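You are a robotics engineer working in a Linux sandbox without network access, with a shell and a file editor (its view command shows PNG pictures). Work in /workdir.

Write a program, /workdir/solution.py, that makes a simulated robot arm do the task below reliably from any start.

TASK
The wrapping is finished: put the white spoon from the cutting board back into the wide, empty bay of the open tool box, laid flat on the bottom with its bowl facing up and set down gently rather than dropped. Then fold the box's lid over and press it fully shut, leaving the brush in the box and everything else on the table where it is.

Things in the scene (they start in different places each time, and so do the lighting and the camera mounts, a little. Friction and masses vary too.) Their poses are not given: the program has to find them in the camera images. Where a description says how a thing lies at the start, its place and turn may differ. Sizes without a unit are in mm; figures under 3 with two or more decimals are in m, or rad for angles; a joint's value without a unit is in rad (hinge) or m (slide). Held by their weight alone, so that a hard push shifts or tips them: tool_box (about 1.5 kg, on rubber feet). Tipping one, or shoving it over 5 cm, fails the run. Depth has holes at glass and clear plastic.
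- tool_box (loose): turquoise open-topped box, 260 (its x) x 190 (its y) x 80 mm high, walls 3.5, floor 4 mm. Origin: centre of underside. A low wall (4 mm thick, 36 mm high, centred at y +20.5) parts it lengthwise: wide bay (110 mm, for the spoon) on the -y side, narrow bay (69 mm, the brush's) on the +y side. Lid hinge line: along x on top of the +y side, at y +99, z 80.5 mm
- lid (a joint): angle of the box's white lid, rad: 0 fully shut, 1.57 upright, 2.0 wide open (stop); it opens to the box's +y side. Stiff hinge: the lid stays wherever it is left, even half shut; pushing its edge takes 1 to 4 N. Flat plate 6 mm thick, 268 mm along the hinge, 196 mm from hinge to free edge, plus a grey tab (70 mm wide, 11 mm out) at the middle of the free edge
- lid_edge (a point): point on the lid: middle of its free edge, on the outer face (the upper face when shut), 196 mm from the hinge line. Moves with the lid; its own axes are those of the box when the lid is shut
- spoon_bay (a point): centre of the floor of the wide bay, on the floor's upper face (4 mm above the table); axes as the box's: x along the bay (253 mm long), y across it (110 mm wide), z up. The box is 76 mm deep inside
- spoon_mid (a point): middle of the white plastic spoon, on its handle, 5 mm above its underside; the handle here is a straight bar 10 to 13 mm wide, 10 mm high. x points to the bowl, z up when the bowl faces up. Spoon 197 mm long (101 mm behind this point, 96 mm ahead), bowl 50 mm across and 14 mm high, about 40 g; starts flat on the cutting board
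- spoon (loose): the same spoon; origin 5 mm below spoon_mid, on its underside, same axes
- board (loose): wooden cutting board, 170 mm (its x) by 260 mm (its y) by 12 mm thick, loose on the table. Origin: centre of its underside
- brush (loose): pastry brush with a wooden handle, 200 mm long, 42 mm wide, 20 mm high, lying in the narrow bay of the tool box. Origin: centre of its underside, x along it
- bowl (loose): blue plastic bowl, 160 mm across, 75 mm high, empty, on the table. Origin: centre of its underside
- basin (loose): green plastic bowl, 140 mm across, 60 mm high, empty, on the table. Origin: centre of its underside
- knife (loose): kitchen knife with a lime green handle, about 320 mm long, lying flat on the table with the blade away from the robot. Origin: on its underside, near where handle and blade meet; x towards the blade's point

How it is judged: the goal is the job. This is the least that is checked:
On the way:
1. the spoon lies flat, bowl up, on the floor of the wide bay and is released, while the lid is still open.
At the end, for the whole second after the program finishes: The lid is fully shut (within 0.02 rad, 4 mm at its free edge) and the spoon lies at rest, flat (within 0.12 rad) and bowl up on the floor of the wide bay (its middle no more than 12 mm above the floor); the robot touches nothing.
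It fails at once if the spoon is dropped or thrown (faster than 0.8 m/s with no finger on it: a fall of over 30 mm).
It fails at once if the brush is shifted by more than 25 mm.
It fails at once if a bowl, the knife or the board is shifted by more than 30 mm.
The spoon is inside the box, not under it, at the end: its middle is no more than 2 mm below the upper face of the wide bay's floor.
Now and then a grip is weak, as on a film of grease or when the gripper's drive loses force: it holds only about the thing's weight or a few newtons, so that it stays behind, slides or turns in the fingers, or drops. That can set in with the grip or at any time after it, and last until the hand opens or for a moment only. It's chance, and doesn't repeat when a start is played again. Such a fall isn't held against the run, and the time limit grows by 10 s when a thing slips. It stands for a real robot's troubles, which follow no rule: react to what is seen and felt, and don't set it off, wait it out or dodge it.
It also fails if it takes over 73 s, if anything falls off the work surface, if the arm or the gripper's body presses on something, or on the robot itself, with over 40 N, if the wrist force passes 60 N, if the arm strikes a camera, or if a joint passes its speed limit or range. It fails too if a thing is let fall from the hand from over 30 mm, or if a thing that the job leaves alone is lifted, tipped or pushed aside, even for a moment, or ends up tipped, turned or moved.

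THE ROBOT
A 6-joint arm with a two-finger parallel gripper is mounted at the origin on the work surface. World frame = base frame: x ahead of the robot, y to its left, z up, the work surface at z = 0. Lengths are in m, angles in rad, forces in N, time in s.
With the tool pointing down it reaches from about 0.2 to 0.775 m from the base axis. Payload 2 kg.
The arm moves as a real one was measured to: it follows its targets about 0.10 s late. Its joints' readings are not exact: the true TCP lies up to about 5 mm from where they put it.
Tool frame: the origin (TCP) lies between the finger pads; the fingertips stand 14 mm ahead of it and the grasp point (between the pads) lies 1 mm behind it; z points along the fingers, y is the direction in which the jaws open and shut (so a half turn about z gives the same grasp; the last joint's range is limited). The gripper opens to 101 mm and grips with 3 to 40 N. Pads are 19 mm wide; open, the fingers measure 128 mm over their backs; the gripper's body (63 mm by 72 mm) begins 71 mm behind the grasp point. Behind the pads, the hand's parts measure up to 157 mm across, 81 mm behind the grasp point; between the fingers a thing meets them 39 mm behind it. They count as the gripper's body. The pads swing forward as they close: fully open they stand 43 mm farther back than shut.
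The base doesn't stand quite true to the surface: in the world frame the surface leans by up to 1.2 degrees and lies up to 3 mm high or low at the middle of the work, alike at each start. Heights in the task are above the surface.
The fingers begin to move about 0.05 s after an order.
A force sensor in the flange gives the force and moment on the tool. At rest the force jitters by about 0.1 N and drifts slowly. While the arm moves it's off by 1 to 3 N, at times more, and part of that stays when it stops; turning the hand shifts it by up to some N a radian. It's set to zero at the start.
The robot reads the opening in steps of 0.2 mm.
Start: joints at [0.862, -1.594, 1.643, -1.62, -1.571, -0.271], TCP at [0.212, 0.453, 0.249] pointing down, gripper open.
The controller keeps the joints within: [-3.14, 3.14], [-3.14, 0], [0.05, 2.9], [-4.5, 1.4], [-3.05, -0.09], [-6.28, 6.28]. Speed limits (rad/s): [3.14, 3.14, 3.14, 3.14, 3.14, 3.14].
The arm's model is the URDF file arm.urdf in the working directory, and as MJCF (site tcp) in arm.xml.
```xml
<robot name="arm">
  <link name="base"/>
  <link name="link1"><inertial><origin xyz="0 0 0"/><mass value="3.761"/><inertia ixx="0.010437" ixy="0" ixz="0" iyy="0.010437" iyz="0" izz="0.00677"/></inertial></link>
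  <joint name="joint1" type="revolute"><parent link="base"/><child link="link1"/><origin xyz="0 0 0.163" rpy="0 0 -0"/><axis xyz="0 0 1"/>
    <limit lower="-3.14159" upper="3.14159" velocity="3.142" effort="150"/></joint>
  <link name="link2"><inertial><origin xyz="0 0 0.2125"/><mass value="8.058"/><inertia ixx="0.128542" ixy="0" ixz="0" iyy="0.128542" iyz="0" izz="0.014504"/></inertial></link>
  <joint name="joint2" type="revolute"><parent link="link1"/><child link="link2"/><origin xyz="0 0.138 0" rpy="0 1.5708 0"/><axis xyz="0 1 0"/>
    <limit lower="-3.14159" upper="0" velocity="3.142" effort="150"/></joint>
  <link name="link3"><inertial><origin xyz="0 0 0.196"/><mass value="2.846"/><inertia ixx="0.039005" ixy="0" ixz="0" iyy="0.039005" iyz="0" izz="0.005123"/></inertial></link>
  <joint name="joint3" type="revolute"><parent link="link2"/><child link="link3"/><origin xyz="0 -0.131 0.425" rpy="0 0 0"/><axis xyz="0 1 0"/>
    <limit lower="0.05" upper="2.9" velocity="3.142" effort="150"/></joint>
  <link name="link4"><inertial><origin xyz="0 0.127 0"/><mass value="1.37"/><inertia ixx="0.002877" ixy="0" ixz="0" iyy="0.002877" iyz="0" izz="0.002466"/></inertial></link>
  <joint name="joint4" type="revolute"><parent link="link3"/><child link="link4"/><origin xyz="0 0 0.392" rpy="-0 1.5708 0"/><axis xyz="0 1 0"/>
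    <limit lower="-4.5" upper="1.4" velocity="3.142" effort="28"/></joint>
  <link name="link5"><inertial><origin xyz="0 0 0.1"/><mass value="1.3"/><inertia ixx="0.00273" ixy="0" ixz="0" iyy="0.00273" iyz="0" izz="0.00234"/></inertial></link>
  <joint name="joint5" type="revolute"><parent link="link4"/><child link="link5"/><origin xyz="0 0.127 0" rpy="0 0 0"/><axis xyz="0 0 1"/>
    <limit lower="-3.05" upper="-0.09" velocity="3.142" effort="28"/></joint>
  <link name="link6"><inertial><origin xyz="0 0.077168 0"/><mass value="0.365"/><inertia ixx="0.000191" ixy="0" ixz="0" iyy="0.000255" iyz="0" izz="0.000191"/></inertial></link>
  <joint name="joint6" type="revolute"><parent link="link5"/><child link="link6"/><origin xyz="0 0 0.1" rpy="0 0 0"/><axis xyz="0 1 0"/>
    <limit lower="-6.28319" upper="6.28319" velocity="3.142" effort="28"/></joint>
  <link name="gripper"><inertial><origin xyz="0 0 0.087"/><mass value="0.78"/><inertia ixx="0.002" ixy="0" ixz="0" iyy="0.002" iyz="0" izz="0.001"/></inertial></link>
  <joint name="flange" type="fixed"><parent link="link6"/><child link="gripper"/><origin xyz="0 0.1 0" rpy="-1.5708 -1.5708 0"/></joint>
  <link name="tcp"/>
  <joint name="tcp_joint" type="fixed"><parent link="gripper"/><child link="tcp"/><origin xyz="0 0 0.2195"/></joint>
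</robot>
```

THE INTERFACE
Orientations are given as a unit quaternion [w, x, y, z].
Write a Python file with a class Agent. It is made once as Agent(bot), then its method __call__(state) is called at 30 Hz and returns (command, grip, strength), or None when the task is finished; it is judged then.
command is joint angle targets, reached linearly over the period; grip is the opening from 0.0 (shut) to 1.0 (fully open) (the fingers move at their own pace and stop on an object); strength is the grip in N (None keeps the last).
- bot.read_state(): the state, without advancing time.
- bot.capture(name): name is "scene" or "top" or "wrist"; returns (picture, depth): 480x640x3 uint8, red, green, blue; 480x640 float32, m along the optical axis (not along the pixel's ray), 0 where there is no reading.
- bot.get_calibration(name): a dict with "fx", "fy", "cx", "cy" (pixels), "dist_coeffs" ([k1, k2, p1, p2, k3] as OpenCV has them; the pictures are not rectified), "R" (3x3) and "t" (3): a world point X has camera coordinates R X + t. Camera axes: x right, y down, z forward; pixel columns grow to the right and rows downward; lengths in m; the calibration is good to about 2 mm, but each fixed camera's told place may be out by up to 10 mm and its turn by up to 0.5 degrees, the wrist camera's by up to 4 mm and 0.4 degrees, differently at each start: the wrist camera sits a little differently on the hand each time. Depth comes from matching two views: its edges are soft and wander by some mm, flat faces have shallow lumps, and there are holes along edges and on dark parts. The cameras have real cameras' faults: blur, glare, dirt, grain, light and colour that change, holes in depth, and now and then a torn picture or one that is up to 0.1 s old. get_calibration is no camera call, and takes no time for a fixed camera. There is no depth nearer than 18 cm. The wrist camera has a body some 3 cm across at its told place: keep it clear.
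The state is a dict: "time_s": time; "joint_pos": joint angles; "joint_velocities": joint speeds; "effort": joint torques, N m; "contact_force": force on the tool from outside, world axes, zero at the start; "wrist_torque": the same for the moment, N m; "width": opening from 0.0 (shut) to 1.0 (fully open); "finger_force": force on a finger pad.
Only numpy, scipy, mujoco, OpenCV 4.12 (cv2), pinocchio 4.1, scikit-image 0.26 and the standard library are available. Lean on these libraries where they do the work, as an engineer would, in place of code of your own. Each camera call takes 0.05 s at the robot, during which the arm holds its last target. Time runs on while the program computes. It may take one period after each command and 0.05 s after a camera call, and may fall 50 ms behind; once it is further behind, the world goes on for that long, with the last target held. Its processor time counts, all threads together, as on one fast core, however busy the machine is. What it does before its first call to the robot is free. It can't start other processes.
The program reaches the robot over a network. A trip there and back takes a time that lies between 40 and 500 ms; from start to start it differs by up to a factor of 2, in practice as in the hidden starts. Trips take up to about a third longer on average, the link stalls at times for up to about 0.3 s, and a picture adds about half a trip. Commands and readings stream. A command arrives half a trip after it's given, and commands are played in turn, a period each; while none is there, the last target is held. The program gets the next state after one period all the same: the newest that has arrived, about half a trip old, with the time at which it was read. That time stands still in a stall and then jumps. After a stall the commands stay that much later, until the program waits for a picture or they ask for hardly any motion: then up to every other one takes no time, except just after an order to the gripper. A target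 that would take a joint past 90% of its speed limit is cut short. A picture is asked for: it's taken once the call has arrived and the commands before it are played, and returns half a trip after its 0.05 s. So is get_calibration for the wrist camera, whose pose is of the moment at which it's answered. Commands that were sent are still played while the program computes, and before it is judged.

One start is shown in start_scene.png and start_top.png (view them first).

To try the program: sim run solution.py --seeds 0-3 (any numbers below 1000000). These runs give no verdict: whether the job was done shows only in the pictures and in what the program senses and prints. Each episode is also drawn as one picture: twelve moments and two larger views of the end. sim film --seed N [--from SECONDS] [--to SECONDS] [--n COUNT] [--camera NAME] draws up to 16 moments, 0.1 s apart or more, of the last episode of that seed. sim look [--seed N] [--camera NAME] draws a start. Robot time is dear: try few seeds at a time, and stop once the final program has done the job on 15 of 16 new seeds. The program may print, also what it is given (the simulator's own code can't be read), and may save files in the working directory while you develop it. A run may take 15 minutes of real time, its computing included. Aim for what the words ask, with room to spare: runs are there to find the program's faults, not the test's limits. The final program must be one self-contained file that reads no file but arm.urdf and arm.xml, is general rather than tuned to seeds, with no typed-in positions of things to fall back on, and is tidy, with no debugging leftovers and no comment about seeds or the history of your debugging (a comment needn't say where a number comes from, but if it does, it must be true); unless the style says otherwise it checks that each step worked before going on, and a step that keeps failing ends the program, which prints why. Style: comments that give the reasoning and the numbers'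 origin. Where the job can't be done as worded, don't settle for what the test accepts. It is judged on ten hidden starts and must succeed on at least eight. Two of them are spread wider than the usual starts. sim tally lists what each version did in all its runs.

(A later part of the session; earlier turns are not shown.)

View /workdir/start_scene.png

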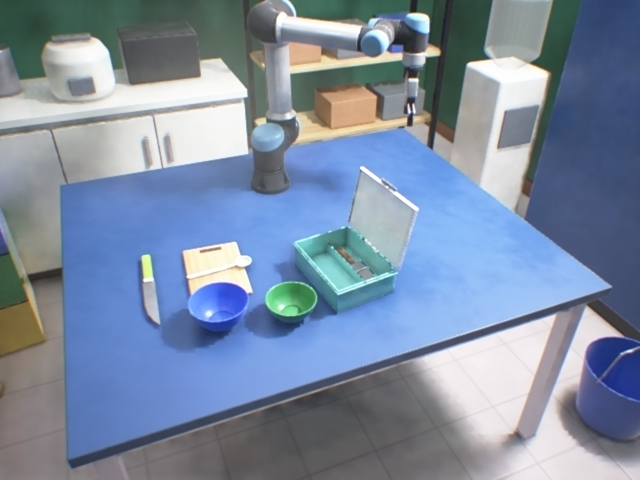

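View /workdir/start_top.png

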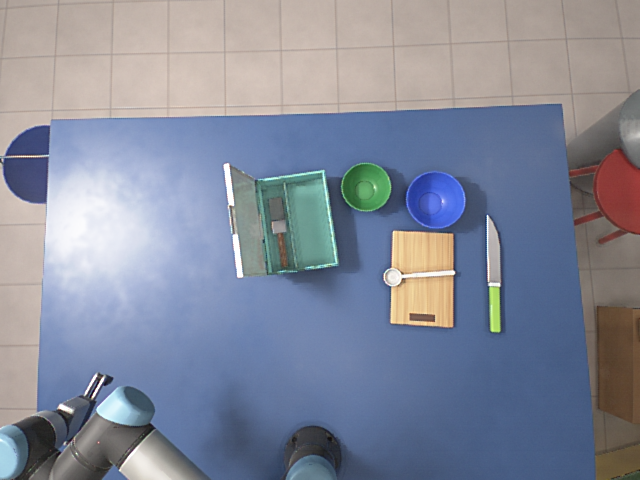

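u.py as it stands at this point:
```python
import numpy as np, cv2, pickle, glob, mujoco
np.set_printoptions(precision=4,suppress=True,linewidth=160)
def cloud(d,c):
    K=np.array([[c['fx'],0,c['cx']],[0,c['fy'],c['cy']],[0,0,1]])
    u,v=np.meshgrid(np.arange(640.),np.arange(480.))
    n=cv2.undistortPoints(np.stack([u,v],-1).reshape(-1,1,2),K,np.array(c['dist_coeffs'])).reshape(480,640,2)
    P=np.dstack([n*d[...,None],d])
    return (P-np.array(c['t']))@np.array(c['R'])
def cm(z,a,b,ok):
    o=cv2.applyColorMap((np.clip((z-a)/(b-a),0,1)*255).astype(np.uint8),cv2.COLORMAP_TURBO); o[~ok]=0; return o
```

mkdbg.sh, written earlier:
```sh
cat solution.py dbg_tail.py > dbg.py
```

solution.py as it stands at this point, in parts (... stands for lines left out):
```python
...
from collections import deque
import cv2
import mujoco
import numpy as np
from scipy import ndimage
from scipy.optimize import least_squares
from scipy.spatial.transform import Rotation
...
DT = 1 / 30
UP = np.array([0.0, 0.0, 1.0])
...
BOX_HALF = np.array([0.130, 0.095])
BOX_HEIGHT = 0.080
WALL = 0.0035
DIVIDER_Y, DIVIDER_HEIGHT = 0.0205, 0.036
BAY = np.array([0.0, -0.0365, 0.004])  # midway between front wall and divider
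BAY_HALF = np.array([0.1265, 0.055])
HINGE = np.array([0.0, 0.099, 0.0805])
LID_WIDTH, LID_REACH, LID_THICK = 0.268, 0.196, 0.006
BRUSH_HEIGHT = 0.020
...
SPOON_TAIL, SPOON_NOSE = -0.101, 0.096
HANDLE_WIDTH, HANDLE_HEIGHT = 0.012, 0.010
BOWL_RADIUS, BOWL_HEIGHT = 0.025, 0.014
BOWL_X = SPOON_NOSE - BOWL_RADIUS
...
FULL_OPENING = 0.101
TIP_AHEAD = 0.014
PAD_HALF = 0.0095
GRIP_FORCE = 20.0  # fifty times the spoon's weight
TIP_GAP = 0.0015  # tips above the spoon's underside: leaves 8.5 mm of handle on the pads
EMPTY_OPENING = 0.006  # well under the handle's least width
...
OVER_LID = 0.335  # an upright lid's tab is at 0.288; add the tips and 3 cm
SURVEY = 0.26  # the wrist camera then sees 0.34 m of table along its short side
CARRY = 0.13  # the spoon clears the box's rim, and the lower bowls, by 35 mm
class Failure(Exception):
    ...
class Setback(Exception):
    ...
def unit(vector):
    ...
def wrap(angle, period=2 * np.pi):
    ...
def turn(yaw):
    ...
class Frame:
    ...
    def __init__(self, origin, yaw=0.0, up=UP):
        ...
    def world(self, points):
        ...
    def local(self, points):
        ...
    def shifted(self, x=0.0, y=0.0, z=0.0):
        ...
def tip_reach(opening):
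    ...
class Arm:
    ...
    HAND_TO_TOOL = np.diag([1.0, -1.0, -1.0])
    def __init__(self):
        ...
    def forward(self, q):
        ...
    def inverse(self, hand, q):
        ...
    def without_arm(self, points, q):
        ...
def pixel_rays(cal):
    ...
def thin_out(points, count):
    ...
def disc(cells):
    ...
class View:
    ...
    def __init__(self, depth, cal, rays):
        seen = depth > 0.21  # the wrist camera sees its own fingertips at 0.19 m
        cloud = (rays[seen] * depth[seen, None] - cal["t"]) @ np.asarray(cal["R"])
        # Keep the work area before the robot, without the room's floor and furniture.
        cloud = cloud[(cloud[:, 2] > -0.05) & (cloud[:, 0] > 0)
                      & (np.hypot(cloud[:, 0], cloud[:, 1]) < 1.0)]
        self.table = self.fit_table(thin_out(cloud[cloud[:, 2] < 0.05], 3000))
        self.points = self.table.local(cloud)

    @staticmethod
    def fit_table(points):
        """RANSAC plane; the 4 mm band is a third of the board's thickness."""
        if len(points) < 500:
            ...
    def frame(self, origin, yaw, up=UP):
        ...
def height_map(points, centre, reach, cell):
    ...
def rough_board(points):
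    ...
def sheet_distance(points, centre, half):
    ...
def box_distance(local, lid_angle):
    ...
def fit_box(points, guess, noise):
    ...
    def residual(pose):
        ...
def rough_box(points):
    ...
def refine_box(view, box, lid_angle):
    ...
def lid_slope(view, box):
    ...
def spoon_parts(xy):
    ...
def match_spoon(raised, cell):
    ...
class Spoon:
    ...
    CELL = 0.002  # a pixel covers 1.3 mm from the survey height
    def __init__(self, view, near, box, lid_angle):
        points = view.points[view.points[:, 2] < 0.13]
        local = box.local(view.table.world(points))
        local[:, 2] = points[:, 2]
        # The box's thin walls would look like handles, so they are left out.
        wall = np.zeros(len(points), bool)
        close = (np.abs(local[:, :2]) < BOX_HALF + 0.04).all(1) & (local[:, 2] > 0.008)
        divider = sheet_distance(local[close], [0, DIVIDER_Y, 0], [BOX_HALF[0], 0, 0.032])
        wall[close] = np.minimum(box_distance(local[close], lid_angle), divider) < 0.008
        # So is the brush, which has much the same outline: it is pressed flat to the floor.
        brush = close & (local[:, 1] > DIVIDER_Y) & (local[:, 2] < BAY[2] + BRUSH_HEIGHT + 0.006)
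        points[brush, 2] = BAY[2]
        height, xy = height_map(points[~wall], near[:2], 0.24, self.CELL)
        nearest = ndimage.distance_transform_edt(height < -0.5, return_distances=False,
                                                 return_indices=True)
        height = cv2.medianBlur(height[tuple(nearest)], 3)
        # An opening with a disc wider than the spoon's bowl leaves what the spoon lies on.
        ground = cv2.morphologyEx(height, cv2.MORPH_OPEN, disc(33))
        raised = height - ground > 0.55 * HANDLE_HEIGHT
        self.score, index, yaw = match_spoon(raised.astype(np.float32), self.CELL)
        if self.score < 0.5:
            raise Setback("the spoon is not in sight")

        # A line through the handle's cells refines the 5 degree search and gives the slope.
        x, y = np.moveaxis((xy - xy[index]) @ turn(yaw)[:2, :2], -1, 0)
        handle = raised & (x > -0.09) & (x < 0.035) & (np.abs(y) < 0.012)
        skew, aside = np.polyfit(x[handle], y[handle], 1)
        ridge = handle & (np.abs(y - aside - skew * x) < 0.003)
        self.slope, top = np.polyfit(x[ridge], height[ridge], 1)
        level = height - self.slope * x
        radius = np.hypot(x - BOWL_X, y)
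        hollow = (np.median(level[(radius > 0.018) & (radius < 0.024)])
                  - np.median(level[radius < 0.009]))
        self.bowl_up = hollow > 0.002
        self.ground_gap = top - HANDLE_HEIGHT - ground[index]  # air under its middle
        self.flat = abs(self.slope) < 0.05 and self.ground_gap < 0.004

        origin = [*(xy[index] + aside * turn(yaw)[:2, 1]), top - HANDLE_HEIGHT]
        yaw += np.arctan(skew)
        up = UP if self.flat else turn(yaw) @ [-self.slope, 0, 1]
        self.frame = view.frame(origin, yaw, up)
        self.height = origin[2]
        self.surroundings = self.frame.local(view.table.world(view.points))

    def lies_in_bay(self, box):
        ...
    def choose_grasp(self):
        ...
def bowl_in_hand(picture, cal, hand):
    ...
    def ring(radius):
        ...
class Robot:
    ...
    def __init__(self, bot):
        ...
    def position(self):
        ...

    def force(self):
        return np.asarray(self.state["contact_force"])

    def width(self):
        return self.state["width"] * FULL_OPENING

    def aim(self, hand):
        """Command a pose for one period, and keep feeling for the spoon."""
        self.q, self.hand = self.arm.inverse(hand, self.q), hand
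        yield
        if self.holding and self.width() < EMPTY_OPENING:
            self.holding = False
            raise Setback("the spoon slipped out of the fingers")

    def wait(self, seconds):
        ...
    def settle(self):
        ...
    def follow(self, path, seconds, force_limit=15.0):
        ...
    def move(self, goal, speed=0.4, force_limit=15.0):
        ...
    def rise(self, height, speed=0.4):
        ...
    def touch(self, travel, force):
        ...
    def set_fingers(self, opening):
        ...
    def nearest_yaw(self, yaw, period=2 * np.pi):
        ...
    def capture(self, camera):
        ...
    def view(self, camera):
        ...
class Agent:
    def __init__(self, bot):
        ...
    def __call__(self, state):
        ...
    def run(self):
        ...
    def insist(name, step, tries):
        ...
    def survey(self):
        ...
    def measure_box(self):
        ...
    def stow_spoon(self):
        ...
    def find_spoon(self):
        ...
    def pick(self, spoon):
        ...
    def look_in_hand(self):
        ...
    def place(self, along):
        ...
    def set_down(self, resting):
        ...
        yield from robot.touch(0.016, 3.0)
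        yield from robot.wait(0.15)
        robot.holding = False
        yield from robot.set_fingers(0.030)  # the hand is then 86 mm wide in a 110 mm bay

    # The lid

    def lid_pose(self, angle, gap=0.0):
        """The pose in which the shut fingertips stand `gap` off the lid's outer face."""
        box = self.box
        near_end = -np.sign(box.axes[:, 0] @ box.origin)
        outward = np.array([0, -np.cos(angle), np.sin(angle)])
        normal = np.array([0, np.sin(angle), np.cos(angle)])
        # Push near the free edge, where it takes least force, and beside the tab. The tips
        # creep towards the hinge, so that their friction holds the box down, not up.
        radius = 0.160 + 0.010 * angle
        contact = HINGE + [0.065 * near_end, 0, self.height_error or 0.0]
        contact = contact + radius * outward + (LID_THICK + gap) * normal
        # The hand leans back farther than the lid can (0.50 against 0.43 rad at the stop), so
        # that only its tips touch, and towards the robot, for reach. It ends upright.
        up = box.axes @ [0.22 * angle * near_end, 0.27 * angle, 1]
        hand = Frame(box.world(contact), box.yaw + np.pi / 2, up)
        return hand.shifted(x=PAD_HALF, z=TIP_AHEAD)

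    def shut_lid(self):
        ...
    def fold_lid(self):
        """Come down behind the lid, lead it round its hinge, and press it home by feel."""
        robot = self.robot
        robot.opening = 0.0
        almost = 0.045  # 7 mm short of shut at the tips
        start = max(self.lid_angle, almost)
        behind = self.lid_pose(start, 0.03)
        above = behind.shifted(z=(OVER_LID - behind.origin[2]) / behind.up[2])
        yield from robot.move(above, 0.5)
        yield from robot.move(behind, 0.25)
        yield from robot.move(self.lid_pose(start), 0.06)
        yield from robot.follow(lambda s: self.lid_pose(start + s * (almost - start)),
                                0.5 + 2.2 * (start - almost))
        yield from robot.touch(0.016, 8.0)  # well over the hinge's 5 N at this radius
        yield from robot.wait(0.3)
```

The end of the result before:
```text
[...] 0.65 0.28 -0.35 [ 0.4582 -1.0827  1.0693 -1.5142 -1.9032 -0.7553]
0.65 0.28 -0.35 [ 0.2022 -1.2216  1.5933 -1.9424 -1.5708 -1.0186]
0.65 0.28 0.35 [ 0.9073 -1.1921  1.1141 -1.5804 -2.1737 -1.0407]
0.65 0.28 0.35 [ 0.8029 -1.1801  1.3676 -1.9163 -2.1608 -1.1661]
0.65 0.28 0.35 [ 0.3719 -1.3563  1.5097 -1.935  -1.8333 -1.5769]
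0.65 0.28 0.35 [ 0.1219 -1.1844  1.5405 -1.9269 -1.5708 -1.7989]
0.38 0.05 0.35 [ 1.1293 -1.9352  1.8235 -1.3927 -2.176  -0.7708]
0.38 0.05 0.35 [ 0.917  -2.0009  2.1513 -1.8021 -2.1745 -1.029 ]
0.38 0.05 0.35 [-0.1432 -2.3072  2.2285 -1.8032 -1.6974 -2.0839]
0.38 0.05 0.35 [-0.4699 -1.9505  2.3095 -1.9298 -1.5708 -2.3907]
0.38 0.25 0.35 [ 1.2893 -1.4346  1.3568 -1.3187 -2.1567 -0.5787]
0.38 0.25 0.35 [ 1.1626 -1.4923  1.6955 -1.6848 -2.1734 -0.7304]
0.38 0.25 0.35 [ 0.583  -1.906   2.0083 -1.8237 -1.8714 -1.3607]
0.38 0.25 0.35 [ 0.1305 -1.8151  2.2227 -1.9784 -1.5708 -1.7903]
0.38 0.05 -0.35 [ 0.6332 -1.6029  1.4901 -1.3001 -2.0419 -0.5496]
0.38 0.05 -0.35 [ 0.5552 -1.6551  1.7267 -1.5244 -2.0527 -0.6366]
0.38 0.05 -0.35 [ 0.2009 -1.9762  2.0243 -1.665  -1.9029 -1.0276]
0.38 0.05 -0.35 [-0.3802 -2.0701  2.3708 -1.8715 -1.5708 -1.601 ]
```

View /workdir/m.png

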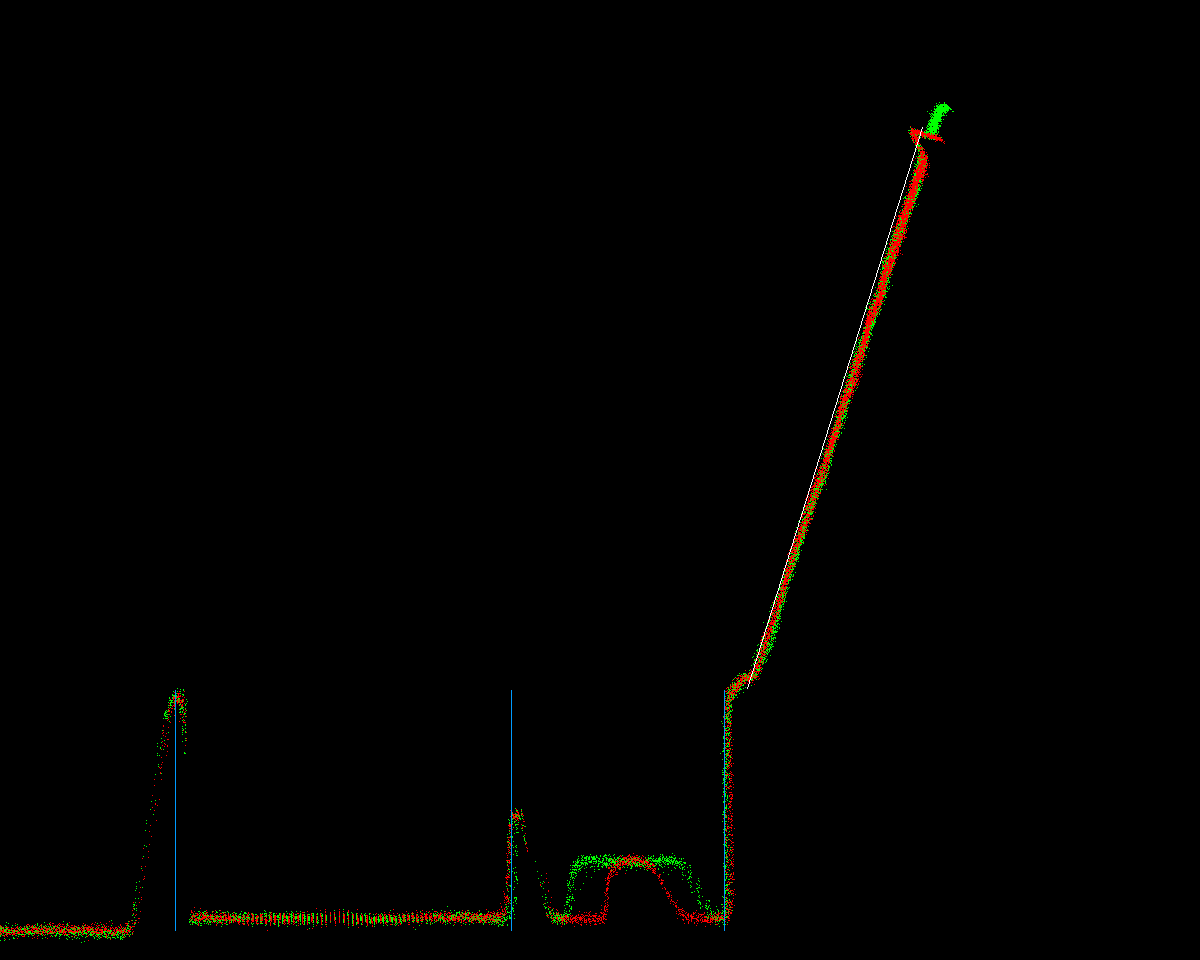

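```bash
cd /workdir; python3 - <<'E'
s=open('solution.py').read()
def R(a,b):
    global s
    assert s.count(a)==1,a
    s=s.replace(a,b)
R("""        cloud = cloud[(cloud[:, 2] > -0.05) & (cloud[:, 0] > 0)
                      & (np.hypot(cloud[:, 0], cloud[:, 1]) < 1.0)]
""","""        keep = (cloud[:, 2] > -0.05) & (cloud[:, 0] > 0) & (np.hypot(*cloud[:, :2].T) < 1.0)
        cloud = cloud[keep]
""")
R("""        self.points = self.table.local(cloud)
""","""        self.points = self.table.local(cloud)
        # Soft edges smear points into the air behind tall things. They show as a step to a
        # nearer neighbouring pixel that is more than the spoon's own soft edges make.
        step = depth - cv2.erode(np.where(seen, depth, np.float32(9)), np.ones((3, 3), np.uint8))
        self.solid = step[seen][keep] < 0.010
""")
R("points = view.points[view.points[:, 2] < 0.13]","points = view.points[view.solid & (view.points[:, 2] < 0.13)]")
R("""        nearest = ndimage.distance_transform_edt(height < -0.5, return_distances=False,
                                                 return_indices=True)
""","""        unseen, nearest = ndimage.distance_transform_edt(height < -0.5, return_indices=True)
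""")
R("raised = height - ground > 0.55 * HANDLE_HEIGHT","raised = (height - ground > 0.55 * HANDLE_HEIGHT) & (unseen < 2)")
R("if self.score < 0.5:","if self.score < 0.6:")
R("view.table.world(view.points))","view.table.world(view.points[view.solid]))")
R("def lid_pose(self, angle, gap=0.0):","def lid_pose(self, angle, lean, gap=0.0):")
R("[0.22 * angle * near_end","[lean * angle * near_end")
R("and towards the robot, for reach.","and by `lean` towards the robot.")
R("""        behind = self.lid_pose(start, 0.03)
        above = behind.shifted(z=(OVER_LID - behind.origin[2]) / behind.up[2])
""","""        # Leaning towards the robot gains reach. Lean no more than leaves 2 cm to spare.
        for lean in (0.0, 0.12, 0.24, 0.36, 0.5):
            behind = self.lid_pose(start, lean, 0.03)
            above = Frame([*behind.origin[:2], OVER_LID], behind.yaw, behind.up)
            if robot.can_reach(Frame(above.origin + 0.02 * unit(above.origin), above.yaw, above.up)):
                break
""")
R("self.lid_pose(start), 0.06","self.lid_pose(start, lean), 0.06")
R("(almost - start)),","(almost - start), lean),")
R("""    def aim(self, hand):""","""    def can_reach(self, hand):
        try:
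            self.arm.inverse(hand, self.q)
        except Setback:
            return False
        return True

    def aim(self, hand):""")
open('solution.py','w').write(s)
E
sh mkdbg.sh; python3 -c "
from u import *; from solution import *; import time
pics,log=pickle.load(open(glob.glob('data/p1*')[0],'rb'))
V=[View(d,c,pixel_rays(c)) for n,im,d,c,st in pics[:5]]
b,l=refine_box(V[2],Frame([.4225,.0988,0],-.188),1.887)
for v in V[2:5]:
  t=time.process_time()
  try: s=Spoon(v,np.array([.558,-.307,0]) if v is not V[2] else b.origin,b,l);print(s.score,s.frame.origin,s.frame.yaw,s.slope,s.ground_gap,s.height,s.bowl_up,time.process_time()-t);print(s.choose_grasp())
  except Exception as e: print(e)
" && sim run dbg.py --seeds 11
```

```text
the spoon is not in sight
0.97679484 [ 0.5668 -0.2899  0.0141] 0.40182942728806387 0.01523334286970949 0.001411736066062869 0.01275116955729288 True 0.754475469
(0.008, 0.04)
0.97013956 [ 0.5668 -0.2898  0.0135] 0.39878035976425785 0.013651281622979105 0.0010812970298537412 0.01307870433211414 True 0.8010230739999997
(0.008, 0.04)
seed 11: ran (41.73 s, 1.17 s of it while the program computed)
  peaks (forces smoothed over 0.04 s; joint_speed as a share of its limit): {'wrist_N': 13.49, 'joint_speed': 0.41}
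  printed:
    data/r_2172568941.pkl
    3.0 refine_box (array([0.4324, 0.0959, 0.003 ]), -0.205, 1.869)
    5.3 Spoon sc 0.95 [ 0.5644 -0.2893  0.0141] yaw 0.41 slope 0.015 gap 0.0011 h 0.0126 up True inbox [ 0.2076 -0.3137  0.0069]
    12.9 touch after 15.3 mm
    13.9 bowl_in_hand [0.9963 0.065  0.1   ]
    15.4 bowl_in_hand [0.958 0.065 0.05 ]
    17.9 bowl_in_hand [0.999  0.0635 0.1   ]
    22.4 touch after 7.9 mm
    24.7 Spoon sc 0.97 [0.4254 0.0564 0.0072] yaw 6.08 slope 0.016 gap 0.0012 h 0.0043 up True inbox [ 0.0012 -0.0036  0.0002]
    26.6 refine_box (array([0.4327, 0.0958, 0.0029]), -0.204, 1.869)
    37.7 touch after 7.8 mm
    40.2 lid_slope -0.0002
    Done: the spoon lies in the wide bay and the lid is shut.
seed 11 drawn, picture: /workdir/pics/film_7_11.png
1 run
```

View /workdir/pics/film_7_11.png

```bash
cd /workdir; cat >> u.py <<'E'
def load(f):
    P=[];S=[]
    with open(f,'rb') as h:
        while 1:
            try: r=pickle.load(h)
            except Exception: break
            (P if r[0]=='pic' else S).append(r[1:])
    return P,S
def sheet(f,out='m.png'):
    P,S=load(f);I=[cv2.putText(cv2.resize(p[1][0][...,::-1],(480,360)),'%.1f'%p[2]['time_s'],(5,25),0,.8,(0,0,255),2) for p in P if p[0]=='wrist']
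    I+=[I[0]*0]*(-len(I)%4)
    cv2.imwrite(out,np.vstack([np.hstack(I[i:i+4]) for i in range(0,len(I),4)]))
def trace(f,a,b,k):
    P,S=load(f)
    for st,p,h,n in [s for s in S if a<=s[0]['time_s']<=b][::k]:
        print('%.2f'%st['time_s'],(p*1e3).round(1),'w %.1f ff %.1f'%(st['width']*101,st['finger_force']),st['contact_force'].round(1),st['wrist_torque'].round(3),'/'.join(n[3:-1]))
E
python3 -c "
from u import *
f='data/r_2172568941.pkl';sheet(f);trace(f,12.6,15.5,3);trace(f,22,23.4,2);trace(f,28,39,6)"
```

View /workdir/m.png

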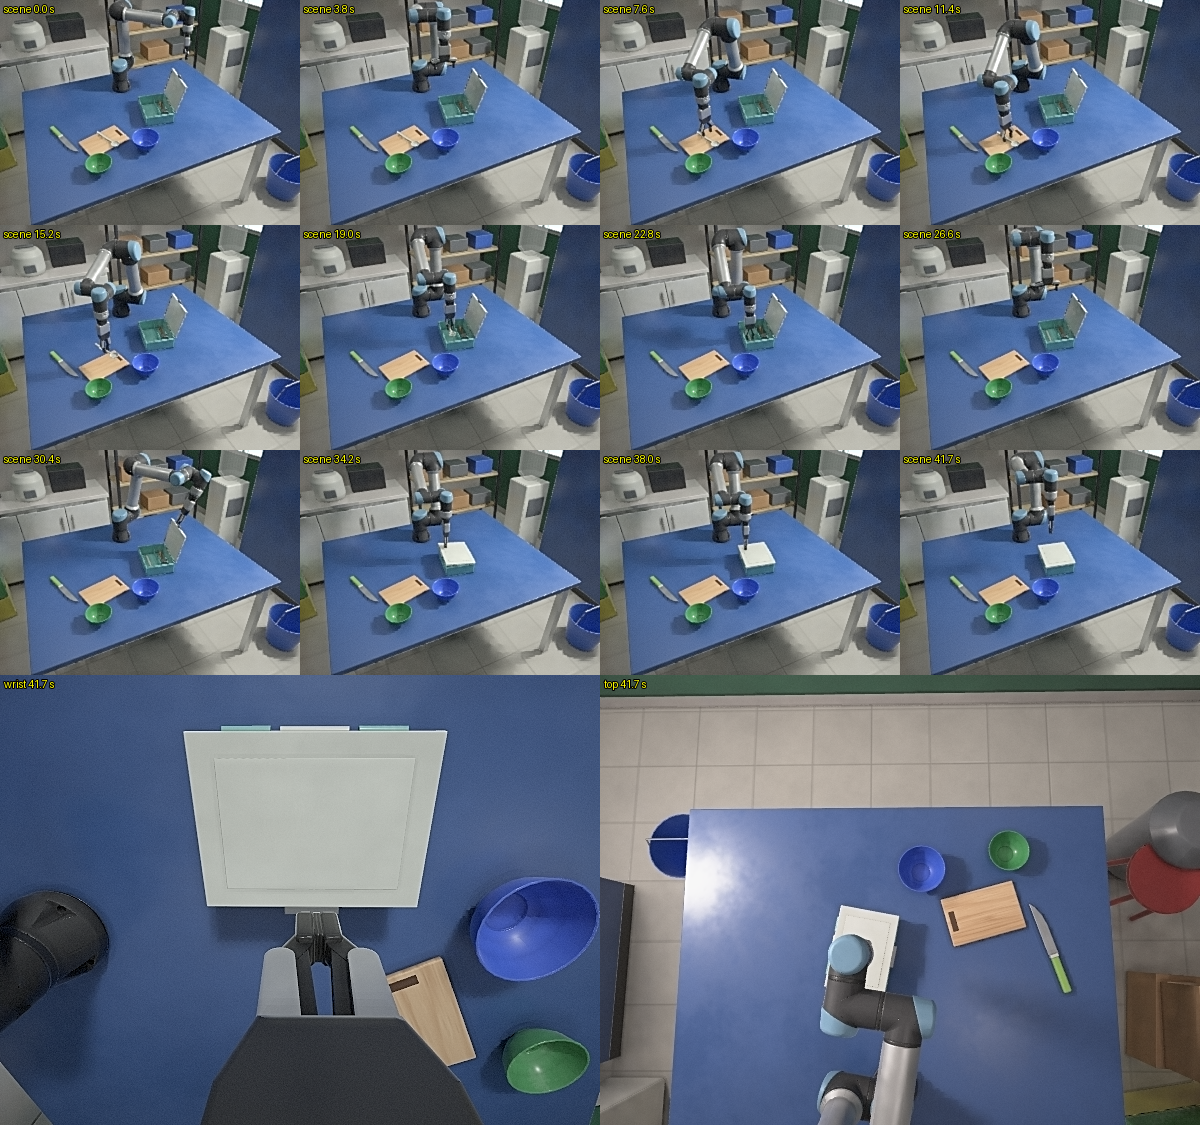

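```text
12.61 [ 571.7 -286.1   19. ] w 40.0 ff 0.0 [-0.4 -0.1  0.3] [ 0.023 -0.003  0.004] pick/touch/touch
12.71 [ 571.7 -286.1   18.6] w 40.0 ff 0.0 [-0.5  0.1  0. ] [0.022 0.014 0.025] pick/touch/touch
12.80 [ 571.7 -286.1   18.3] w 40.0 ff 0.0 [-0.6 -0.2  0. ] [0.007 0.001 0.01 ] pick/touch/touch
12.91 [ 571.7 -286.1   19. ] w 40.0 ff 2.8 [-3.   1.3  6. ] [0.473 0.705 0.056] pick/move/follow
13.01 [ 571.7 -286.1   23.4] w 40.0 ff 1.1 [-1.5  0.8  2.6] [0.19  0.237 0.035] pick/move/follow
13.11 [ 571.7 -286.1   24.6] w 40.0 ff 0.0 [-1.2  0.4  0.5] [-0.001  0.008  0.012] pick/settle
13.21 [ 571.7 -286.1   24.6] w 40.0 ff 0.0 [-1.2  0.2  0.8] [ 0.001 -0.003  0.023] pick/settle
13.31 [ 571.7 -286.1   24.6] w 40.0 ff 0.0 [-1.1  0.2  0. ] [0.002 0.012 0.01 ] pick/set_fingers
13.41 [ 571.7 -286.1   24.6] w 40.0 ff 0.0 [-1.1  0.3 -0.3] [0.019 0.009 0.003] pick/set_fingers
13.51 [ 571.7 -286.1   24.6] w 29.6 ff 0.0 [-1.6  0.4 -0.4] [-0.004  0.006  0.014] pick/set_fingers
13.61 [ 571.7 -286.1   24.6] w 16.9 ff 0.0 [-1.5  0.3 -0.4] [0.    0.017 0.013] pick/set_fingers
13.71 [ 571.7 -286.1   24.6] w 11.8 ff 18.9 [-1.1  0.1  2.1] [-0.019  0.013  0.01 ] pick/set_fingers
13.81 [ 571.7 -286.1   24.6] w 11.8 ff 18.8 [-1.2  0.1  1.5] [-0.005  0.002  0.031] pick/set_fingers
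13.91 [ 571.7 -286.1   24.6] w 11.8 ff 18.8 [-0.9 -0.   2. ] [-0.009  0.005  0.017] pick/look_in_hand/capture/capture/wait
14.20 [ 571.7 -286.1   25.5] w 11.8 ff 18.8 [-1.   0.1  2. ] [-0.008  0.005  0.008] pick/rise/move/follow
14.30 [ 571.7 -286.1   30.7] w 11.8 ff 18.5 [-1.2  0.3 -0.9] [0.008 0.006 0.003] pick/rise/move/follow
14.40 [ 571.7 -286.1   41.8] w 11.8 ff 18.5 [-1.3 -0.  -0.9] [0.014 0.003 0.001] pick/rise/move/follow
14.50 [ 571.7 -286.1   58.1] w 11.8 ff 18.5 [-0.5 -0.3 -1. ] [-0.006  0.009  0.005] pick/rise/move/follow
14.60 [ 571.7 -286.1   77.3] w 11.8 ff 18.5 [-0.2  0.9 -1.1] [0.008 0.008 0.023] pick/rise/move/follow
14.70 [ 571.7 -286.1   96.6] w 11.8 ff 18.5 [-1.8  2.4  0.5] [ 0.    -0.015  0.017] pick/rise/move/follow
14.80 [ 571.7 -286.1  112.8] w 11.8 ff 18.5 [-1.3  1.1 -0.1] [-0.     0.016  0.021] pick/rise/move/follow
14.90 [ 571.7 -286.1  123.9] w 11.8 ff 18.5 [-1.1  2.3  0.3] [0.009 0.007 0.007] pick/rise/move/follow
15.00 [ 571.7 -286.1  129.1] w 11.8 ff 18.5 [-1.2 -0.   0. ] [ 0.    -0.002  0.016] pick/rise/move/follow
15.10 [ 571.7 -286.1  130. ] w 11.8 ff 18.5 [-0.8  0.9  0.8] [0.001 0.011 0.011] pick/rise/move/follow
15.20 [ 571.7 -286.1  130. ] w 11.8 ff 18.5 [-1.4  0.7 -0.2] [ 0.026 -0.001 -0.   ] pick/look_in_hand/capture/capture/settle
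15.30 [ 571.7 -286.1  130. ] w 11.8 ff 18.5 [-0.9  0.3 -0.1] [0.014 0.016 0.008] pick/look_in_hand/capture/capture/wait
15.40 [ 571.7 -286.1  130. ] w 11.8 ff 18.5 [-0.8  0.3 -0.4] [-0.006  0.008  0.009] place/move/follow
22.02 [432.2  58.6  18.3] w 11.8 ff 18.5 [-1.8  1.6 -0.1] [0.004 0.007 0.029] place/set_down/touch/touch
22.08 [432.2  58.6  18.1] w 11.8 ff 18.5 [-1.5  1.6  0.4] [-0.003 -0.001  0.021] place/set_down/touch/touch
22.15 [432.2  58.6  17.9] w 11.8 ff 18.5 [-1.2  1.3  0.3] [ 0.005 -0.006  0.016] place/set_down/touch/touch
22.22 [432.2  58.6  17.6] w 11.8 ff 18.5 [-1.4  1.2  0.1] [-0.005  0.006  0.019] place/set_down/touch/touch
22.28 [432.2  58.6  17.4] w 11.8 ff 18.5 [-1.6  1.3 -0.2] [-0.004  0.012  0.025] place/set_down/touch/touch
22.35 [432.2  58.6  17.1] w 11.8 ff 18.5 [-1.2  1.6  0.3] [0.001 0.003 0.008] place/set_down/touch/touch
22.41 [432.2  58.6  17.6] w 11.8 ff 19.3 [-3.5  1.7  6.4] [0.108 0.825 0.02 ] place/set_down/touch/touch
22.48 [432.2  58.6  17.6] w 11.8 ff 20.0 [-6.6  2.1 12.5] [0.219 1.806 0.028] place/set_down/wait
22.55 [432.2  58.6  17.6] w 11.8 ff 19.5 [-4.9  1.7  7.9] [0.131 1.306 0.045] place/set_down/wait
22.62 [432.2  58.6  17.6] w 11.8 ff 18.9 [-2.9  1.3  3.1] [0.052 0.566 0.012] place/set_down/set_fingers
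22.68 [432.2  58.6  17.6] w 11.8 ff 18.8 [-2.2  1.4  2.8] [0.049 0.391 0.017] place/set_down/set_fingers
22.75 [432.2  58.6  17.6] w 18.0 ff 0.0 [-1.   1.4  0.5] [-0.01   0.002  0.028] place/set_down/set_fingers
22.82 [432.2  58.6  17.6] w 26.4 ff 0.0 [-1.4  1.1  0.7] [0.    0.021 0.023] place/set_down/set_fingers
22.88 [432.2  58.6  18.3] w 30.0 ff 0.0 [-1.   1.4  0.6] [ 0.013 -0.006  0.023] find_spoon/rise/move/follow
22.95 [432.2  58.6  22.6] w 30.0 ff 0.0 [-1.   1.6  0.7] [-0.007 -0.009  0.018] find_spoon/rise/move/follow
23.02 [432.2  58.6  32.1] w 30.0 ff 0.0 [-1.6  1.5  0.2] [0.007 0.013 0.018] find_spoon/rise/move/follow
23.08 [432.2  58.6  46.4] w 30.0 ff 0.0 [-0.5  1.  -0.8] [0.005 0.031 0.022] find_spoon/rise/move/follow
23.15 [432.2  58.6  64.3] w 30.0 ff 0.0 [-1.3  1.3 -0.4] [ 0.008 -0.001  0.016] find_spoon/rise/move/follow
23.22 [432.2  58.6  83.3] w 30.0 ff 0.0 [-2.3  0.4 -2. ] [-0.009  0.013  0.007] find_spoon/rise/move/follow
23.28 [432.2  58.6 101.1] w 30.0 ff 0.0 [-0.2  1.  -2.6] [0.006 0.019 0.005] find_spoon/rise/move/follow
23.35 [432.2  58.6 115.5] w 30.0 ff 0.0 [-0.6  2.7  0.9] [0.    0.003 0.01 ] find_spoon/rise/move/follow
28.00 [410.8 250.9 335.6] w -0.0 ff 0.0 [-1.1  3.7  0.1] [ 0.541 -0.09  -0.001] fold_lid/move/follow
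28.20 [409.3 284.1 335.2] w -0.0 ff 0.0 [-1.2  1.3  0.3] [ 0.709 -0.121  0.023] fold_lid/move/follow
28.40 [408.5 301.3 335. ] w -0.0 ff 0.0 [-0.6  0.9  0.3] [ 0.827 -0.121  0.017] fold_lid/move/follow
28.60 [408.4 305.2 335. ] w -0.0 ff 0.0 [0.1 1.7 0.7] [ 0.865 -0.142 -0.01 ] fold_lid/move/follow
28.80 [408.4 305.2 326. ] w -0.0 ff 0.0 [0.7 1.  1.1] [ 0.802 -0.14   0.009] fold_lid/move/follow
29.00 [408.4 305.2 283.2] w -0.0 ff 0.0 [1.  1.8 2.7] [ 0.724 -0.126  0.008] fold_lid/move/follow
29.20 [408.4 305.2 250. ] w -0.0 ff 0.0 [1.5 1.9 1. ] [ 0.823 -0.151 -0.008] fold_lid/move/follow
29.40 [408.3 304.9 247.8] w -0.0 ff 0.0 [ 0.7  1.2 -0.6] [ 0.85  -0.144  0.002] fold_lid/move/follow
29.60 [407.2 299.8 249.4] w -0.0 ff 0.0 [0.4 1.2 1. ] [ 0.82  -0.151  0.004] fold_lid/move/follow
29.80 [405.  289.3 252.6] w -0.0 ff 0.0 [1.1 2.7 0.5] [ 0.795 -0.163 -0.009] fold_lid/move/follow
30.00 [403.1 280.  255.5] w -0.0 ff 0.0 [1.  2.4 1. ] [ 0.779 -0.142  0.   ] fold_lid/move/follow
30.20 [402.5 277.1 256.4] w 0.0 ff 1.3 [0.3 4.  0.8] [ 1.51  -0.338  0.039] fold_lid/move/follow
30.40 [402.5 277.  256.5] w 0.0 ff 1.3 [1.5 4.2 1.7] [ 1.446 -0.348  0.033] fold_lid/follow
30.60 [402.2 275.6 256.9] w 0.0 ff 1.3 [1.8 5.  2.2] [ 1.45  -0.335  0.037] fold_lid/follow
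30.80 [401.4 272.  257.9] w 0.0 ff 1.3 [1.1 4.9 2.1] [ 1.443 -0.287  0.011] fold_lid/follow
31.00 [400.1 265.3 259.5] w 0.0 ff 1.3 [1.5 4.3 2.6] [ 1.412 -0.3    0.016] fold_lid/follow
31.20 [397.9 255.2 261.5] w 0.0 ff 1.3 [1.  4.7 2.2] [ 1.342 -0.307  0.024] fold_lid/follow
31.40 [395.1 241.3 263.3] w 0.0 ff 1.2 [1.7 4.6 2.4] [ 1.267 -0.314  0.034] fold_lid/follow
31.60 [391.5 224.  263.9] w 0.0 ff 1.2 [1.3 4.2 2.8] [ 1.177 -0.324  0.043] fold_lid/follow
31.80 [387.3 203.7 262.4] w 0.0 ff 1.2 [2.  3.3 3.6] [ 1.035 -0.299  0.046] fold_lid/follow
32.00 [382.7 181.4 257.9] w 0.0 ff 1.1 [2.4 2.6 2.7] [ 0.896 -0.298  0.056] fold_lid/follow
32.20 [378.  158.4 249.8] w 0.0 ff 1.0 [0.5 2.3 3.6] [ 0.723 -0.261  0.054] fold_lid/follow
32.39 [373.4 136.1 238. ] w 0.0 ff 1.0 [0.3 0.8 3.6] [ 0.558 -0.24   0.047] fold_lid/follow
32.60 [369.3 115.6 222.9] w 0.0 ff 0.9 [1.3 1.7 2.2] [ 0.423 -0.196  0.025] fold_lid/follow
32.80 [365.8  98.1 205.3] w 0.0 ff 0.8 [0.2 1.6 2.8] [ 0.255 -0.16   0.026] fold_lid/follow
33.00 [363.   84.2 186.6] w 0.0 ff 0.7 [0.6 1.2 2.6] [ 0.158 -0.101  0.012] fold_lid/follow
33.20 [361.   74.  168.1] w 0.0 ff 0.7 [0.3 1.4 2.9] [ 0.015 -0.061  0.008] fold_lid/follow
33.40 [359.6  67.  150.9] w 0.0 ff 0.6 [0.8 0.8 2.3] [-0.058 -0.028  0.008] fold_lid/follow
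33.60 [358.8  62.8 136. ] w 0.0 ff 0.6 [-0.1 -2.1  2.3] [-0.113 -0.002 -0.003] fold_lid/follow
33.80 [358.4  60.4 124.1] w 0.0 ff 0.6 [ 0.6 -1.2  1.2] [-0.129  0.022  0.012] fold_lid/follow
34.00 [358.2  59.3 115.3] w 0.0 ff 0.6 [ 0.7 -0.7  1.9] [-0.187  0.023  0.004] fold_lid/follow
34.20 [358.1  58.8 109.7] w 0.0 ff 0.5 [ 0.3 -0.6  0.9] [-0.221  0.037 -0.007] fold_lid/follow
34.40 [358.1  58.6 106.8] w 0.0 ff 0.5 [-0.  -0.9  2.1] [-0.263 -0.04  -0.   ] fold_lid/follow
34.60 [358.1  58.6 105.8] w 0.0 ff 0.5 [-0.3 -1.   1.5] [-0.299  0.001 -0.004] fold_lid/follow
34.80 [358.1  58.6 105.6] w 0.0 ff 0.5 [ 0.5 -0.8  1.4] [-0.298  0.042 -0.016] fold_lid/touch/touch
35.00 [358.1  58.6 104.9] w 0.0 ff 0.5 [ 0.6 -0.8  1.6] [-0.299  0.053 -0.008] fold_lid/touch/touch
35.20 [358.1  58.6 104.4] w 0.0 ff 0.5 [ 0.1 -0.5  1.9] [-0.309  0.058 -0.026] fold_lid/touch/touch
35.40 [358.1  58.6 103.8] w 0.0 ff 0.5 [ 0.2 -0.9  1.7] [-0.316  0.062 -0.006] fold_lid/touch/touch
35.60 [358.1  58.5 103.2] w 0.0 ff 0.5 [ 0.1 -0.4  1.6] [-0.302  0.054 -0.013] fold_lid/touch/touch
35.80 [358.1  58.5 102.6] w 0.0 ff 0.5 [ 0.2 -0.7  1.9] [-0.301  0.05  -0.007] fold_lid/touch/touch
36.00 [358.1  58.5 102. ] w 0.0 ff 0.5 [ 0.  -0.7  1.6] [-0.29   0.055 -0.018] fold_lid/touch/touch
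36.20 [358.1  58.5 101.5] w 0.0 ff 0.5 [ 0.2 -1.   1.6] [-0.306  0.064 -0.009] fold_lid/touch/touch
36.40 [358.1  58.5 100.9] w 0.0 ff 0.5 [-0.  -1.3  1.3] [-0.32   0.066 -0.015] fold_lid/touch/touch
36.60 [358.1  58.5 100.3] w 0.0 ff 0.5 [-0.3 -1.2  1.5] [-0.318  0.073 -0.005] fold_lid/touch/touch
36.80 [358.1  58.5  99.7] w 0.0 ff 0.6 [ 0.3 -1.8  1.3] [-0.313  0.06   0.006] fold_lid/touch/touch
37.00 [358.1  58.5  99.1] w 0.0 ff 0.6 [-0.2 -1.7  1. ] [-0.339  0.075  0.001] fold_lid/touch/touch
37.20 [358.1  58.5  98.5] w 0.0 ff 0.6 [ 0.2 -1.1  1.3] [-0.333  0.065 -0.012] fold_lid/touch/touch
37.40 [358.1  58.5  98. ] w 0.0 ff 0.6 [ 0.1 -1.1  1.6] [-0.342  0.074 -0.004] fold_lid/touch/touch
37.60 [358.1  58.5  97.4] w 0.0 ff 2.3 [-1.  -1.   5.1] [-0.324  0.483 -0.029] fold_lid/touch/touch
37.80 [358.1  58.5  97.9] w 0.0 ff 6.1 [-4.3 -0.8 12.4] [-0.213  1.577 -0.001] fold_lid/wait
38.00 [358.1  58.5  97.9] w 0.0 ff 1.5 [-0.8 -1.2  3.8] [-0.332  0.328  0.007] fold_lid/wait
38.20 [358.5  60.8 115. ] w -0.0 ff 0.0 [ 0.3 -0.5 -0.7] [ 0.027 -0.002 -0.001] move/follow
38.40 [359.   63.8 137.7] w -0.0 ff 0.0 [ 0.8 -0.5 -0.1] [ 0.032 -0.    -0.007] move/follow
38.60 [359.   63.8 146.7] w -0.0 ff 0.0 [ 0.9 -0.4  0.2] [0.036 0.011 0.002] rise/move/follow
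38.80 [359.   63.8 194. ] w -0.0 ff 0.0 [-0.2  0.5 -1. ] [0.035 0.001 0.004] rise/move/follow
39.00 [359.   63.8 245.9] w -0.0 ff 0.0 [ 1.2 -1.9  0.2] [0.027 0.011 0.001] rise/move/follow
```

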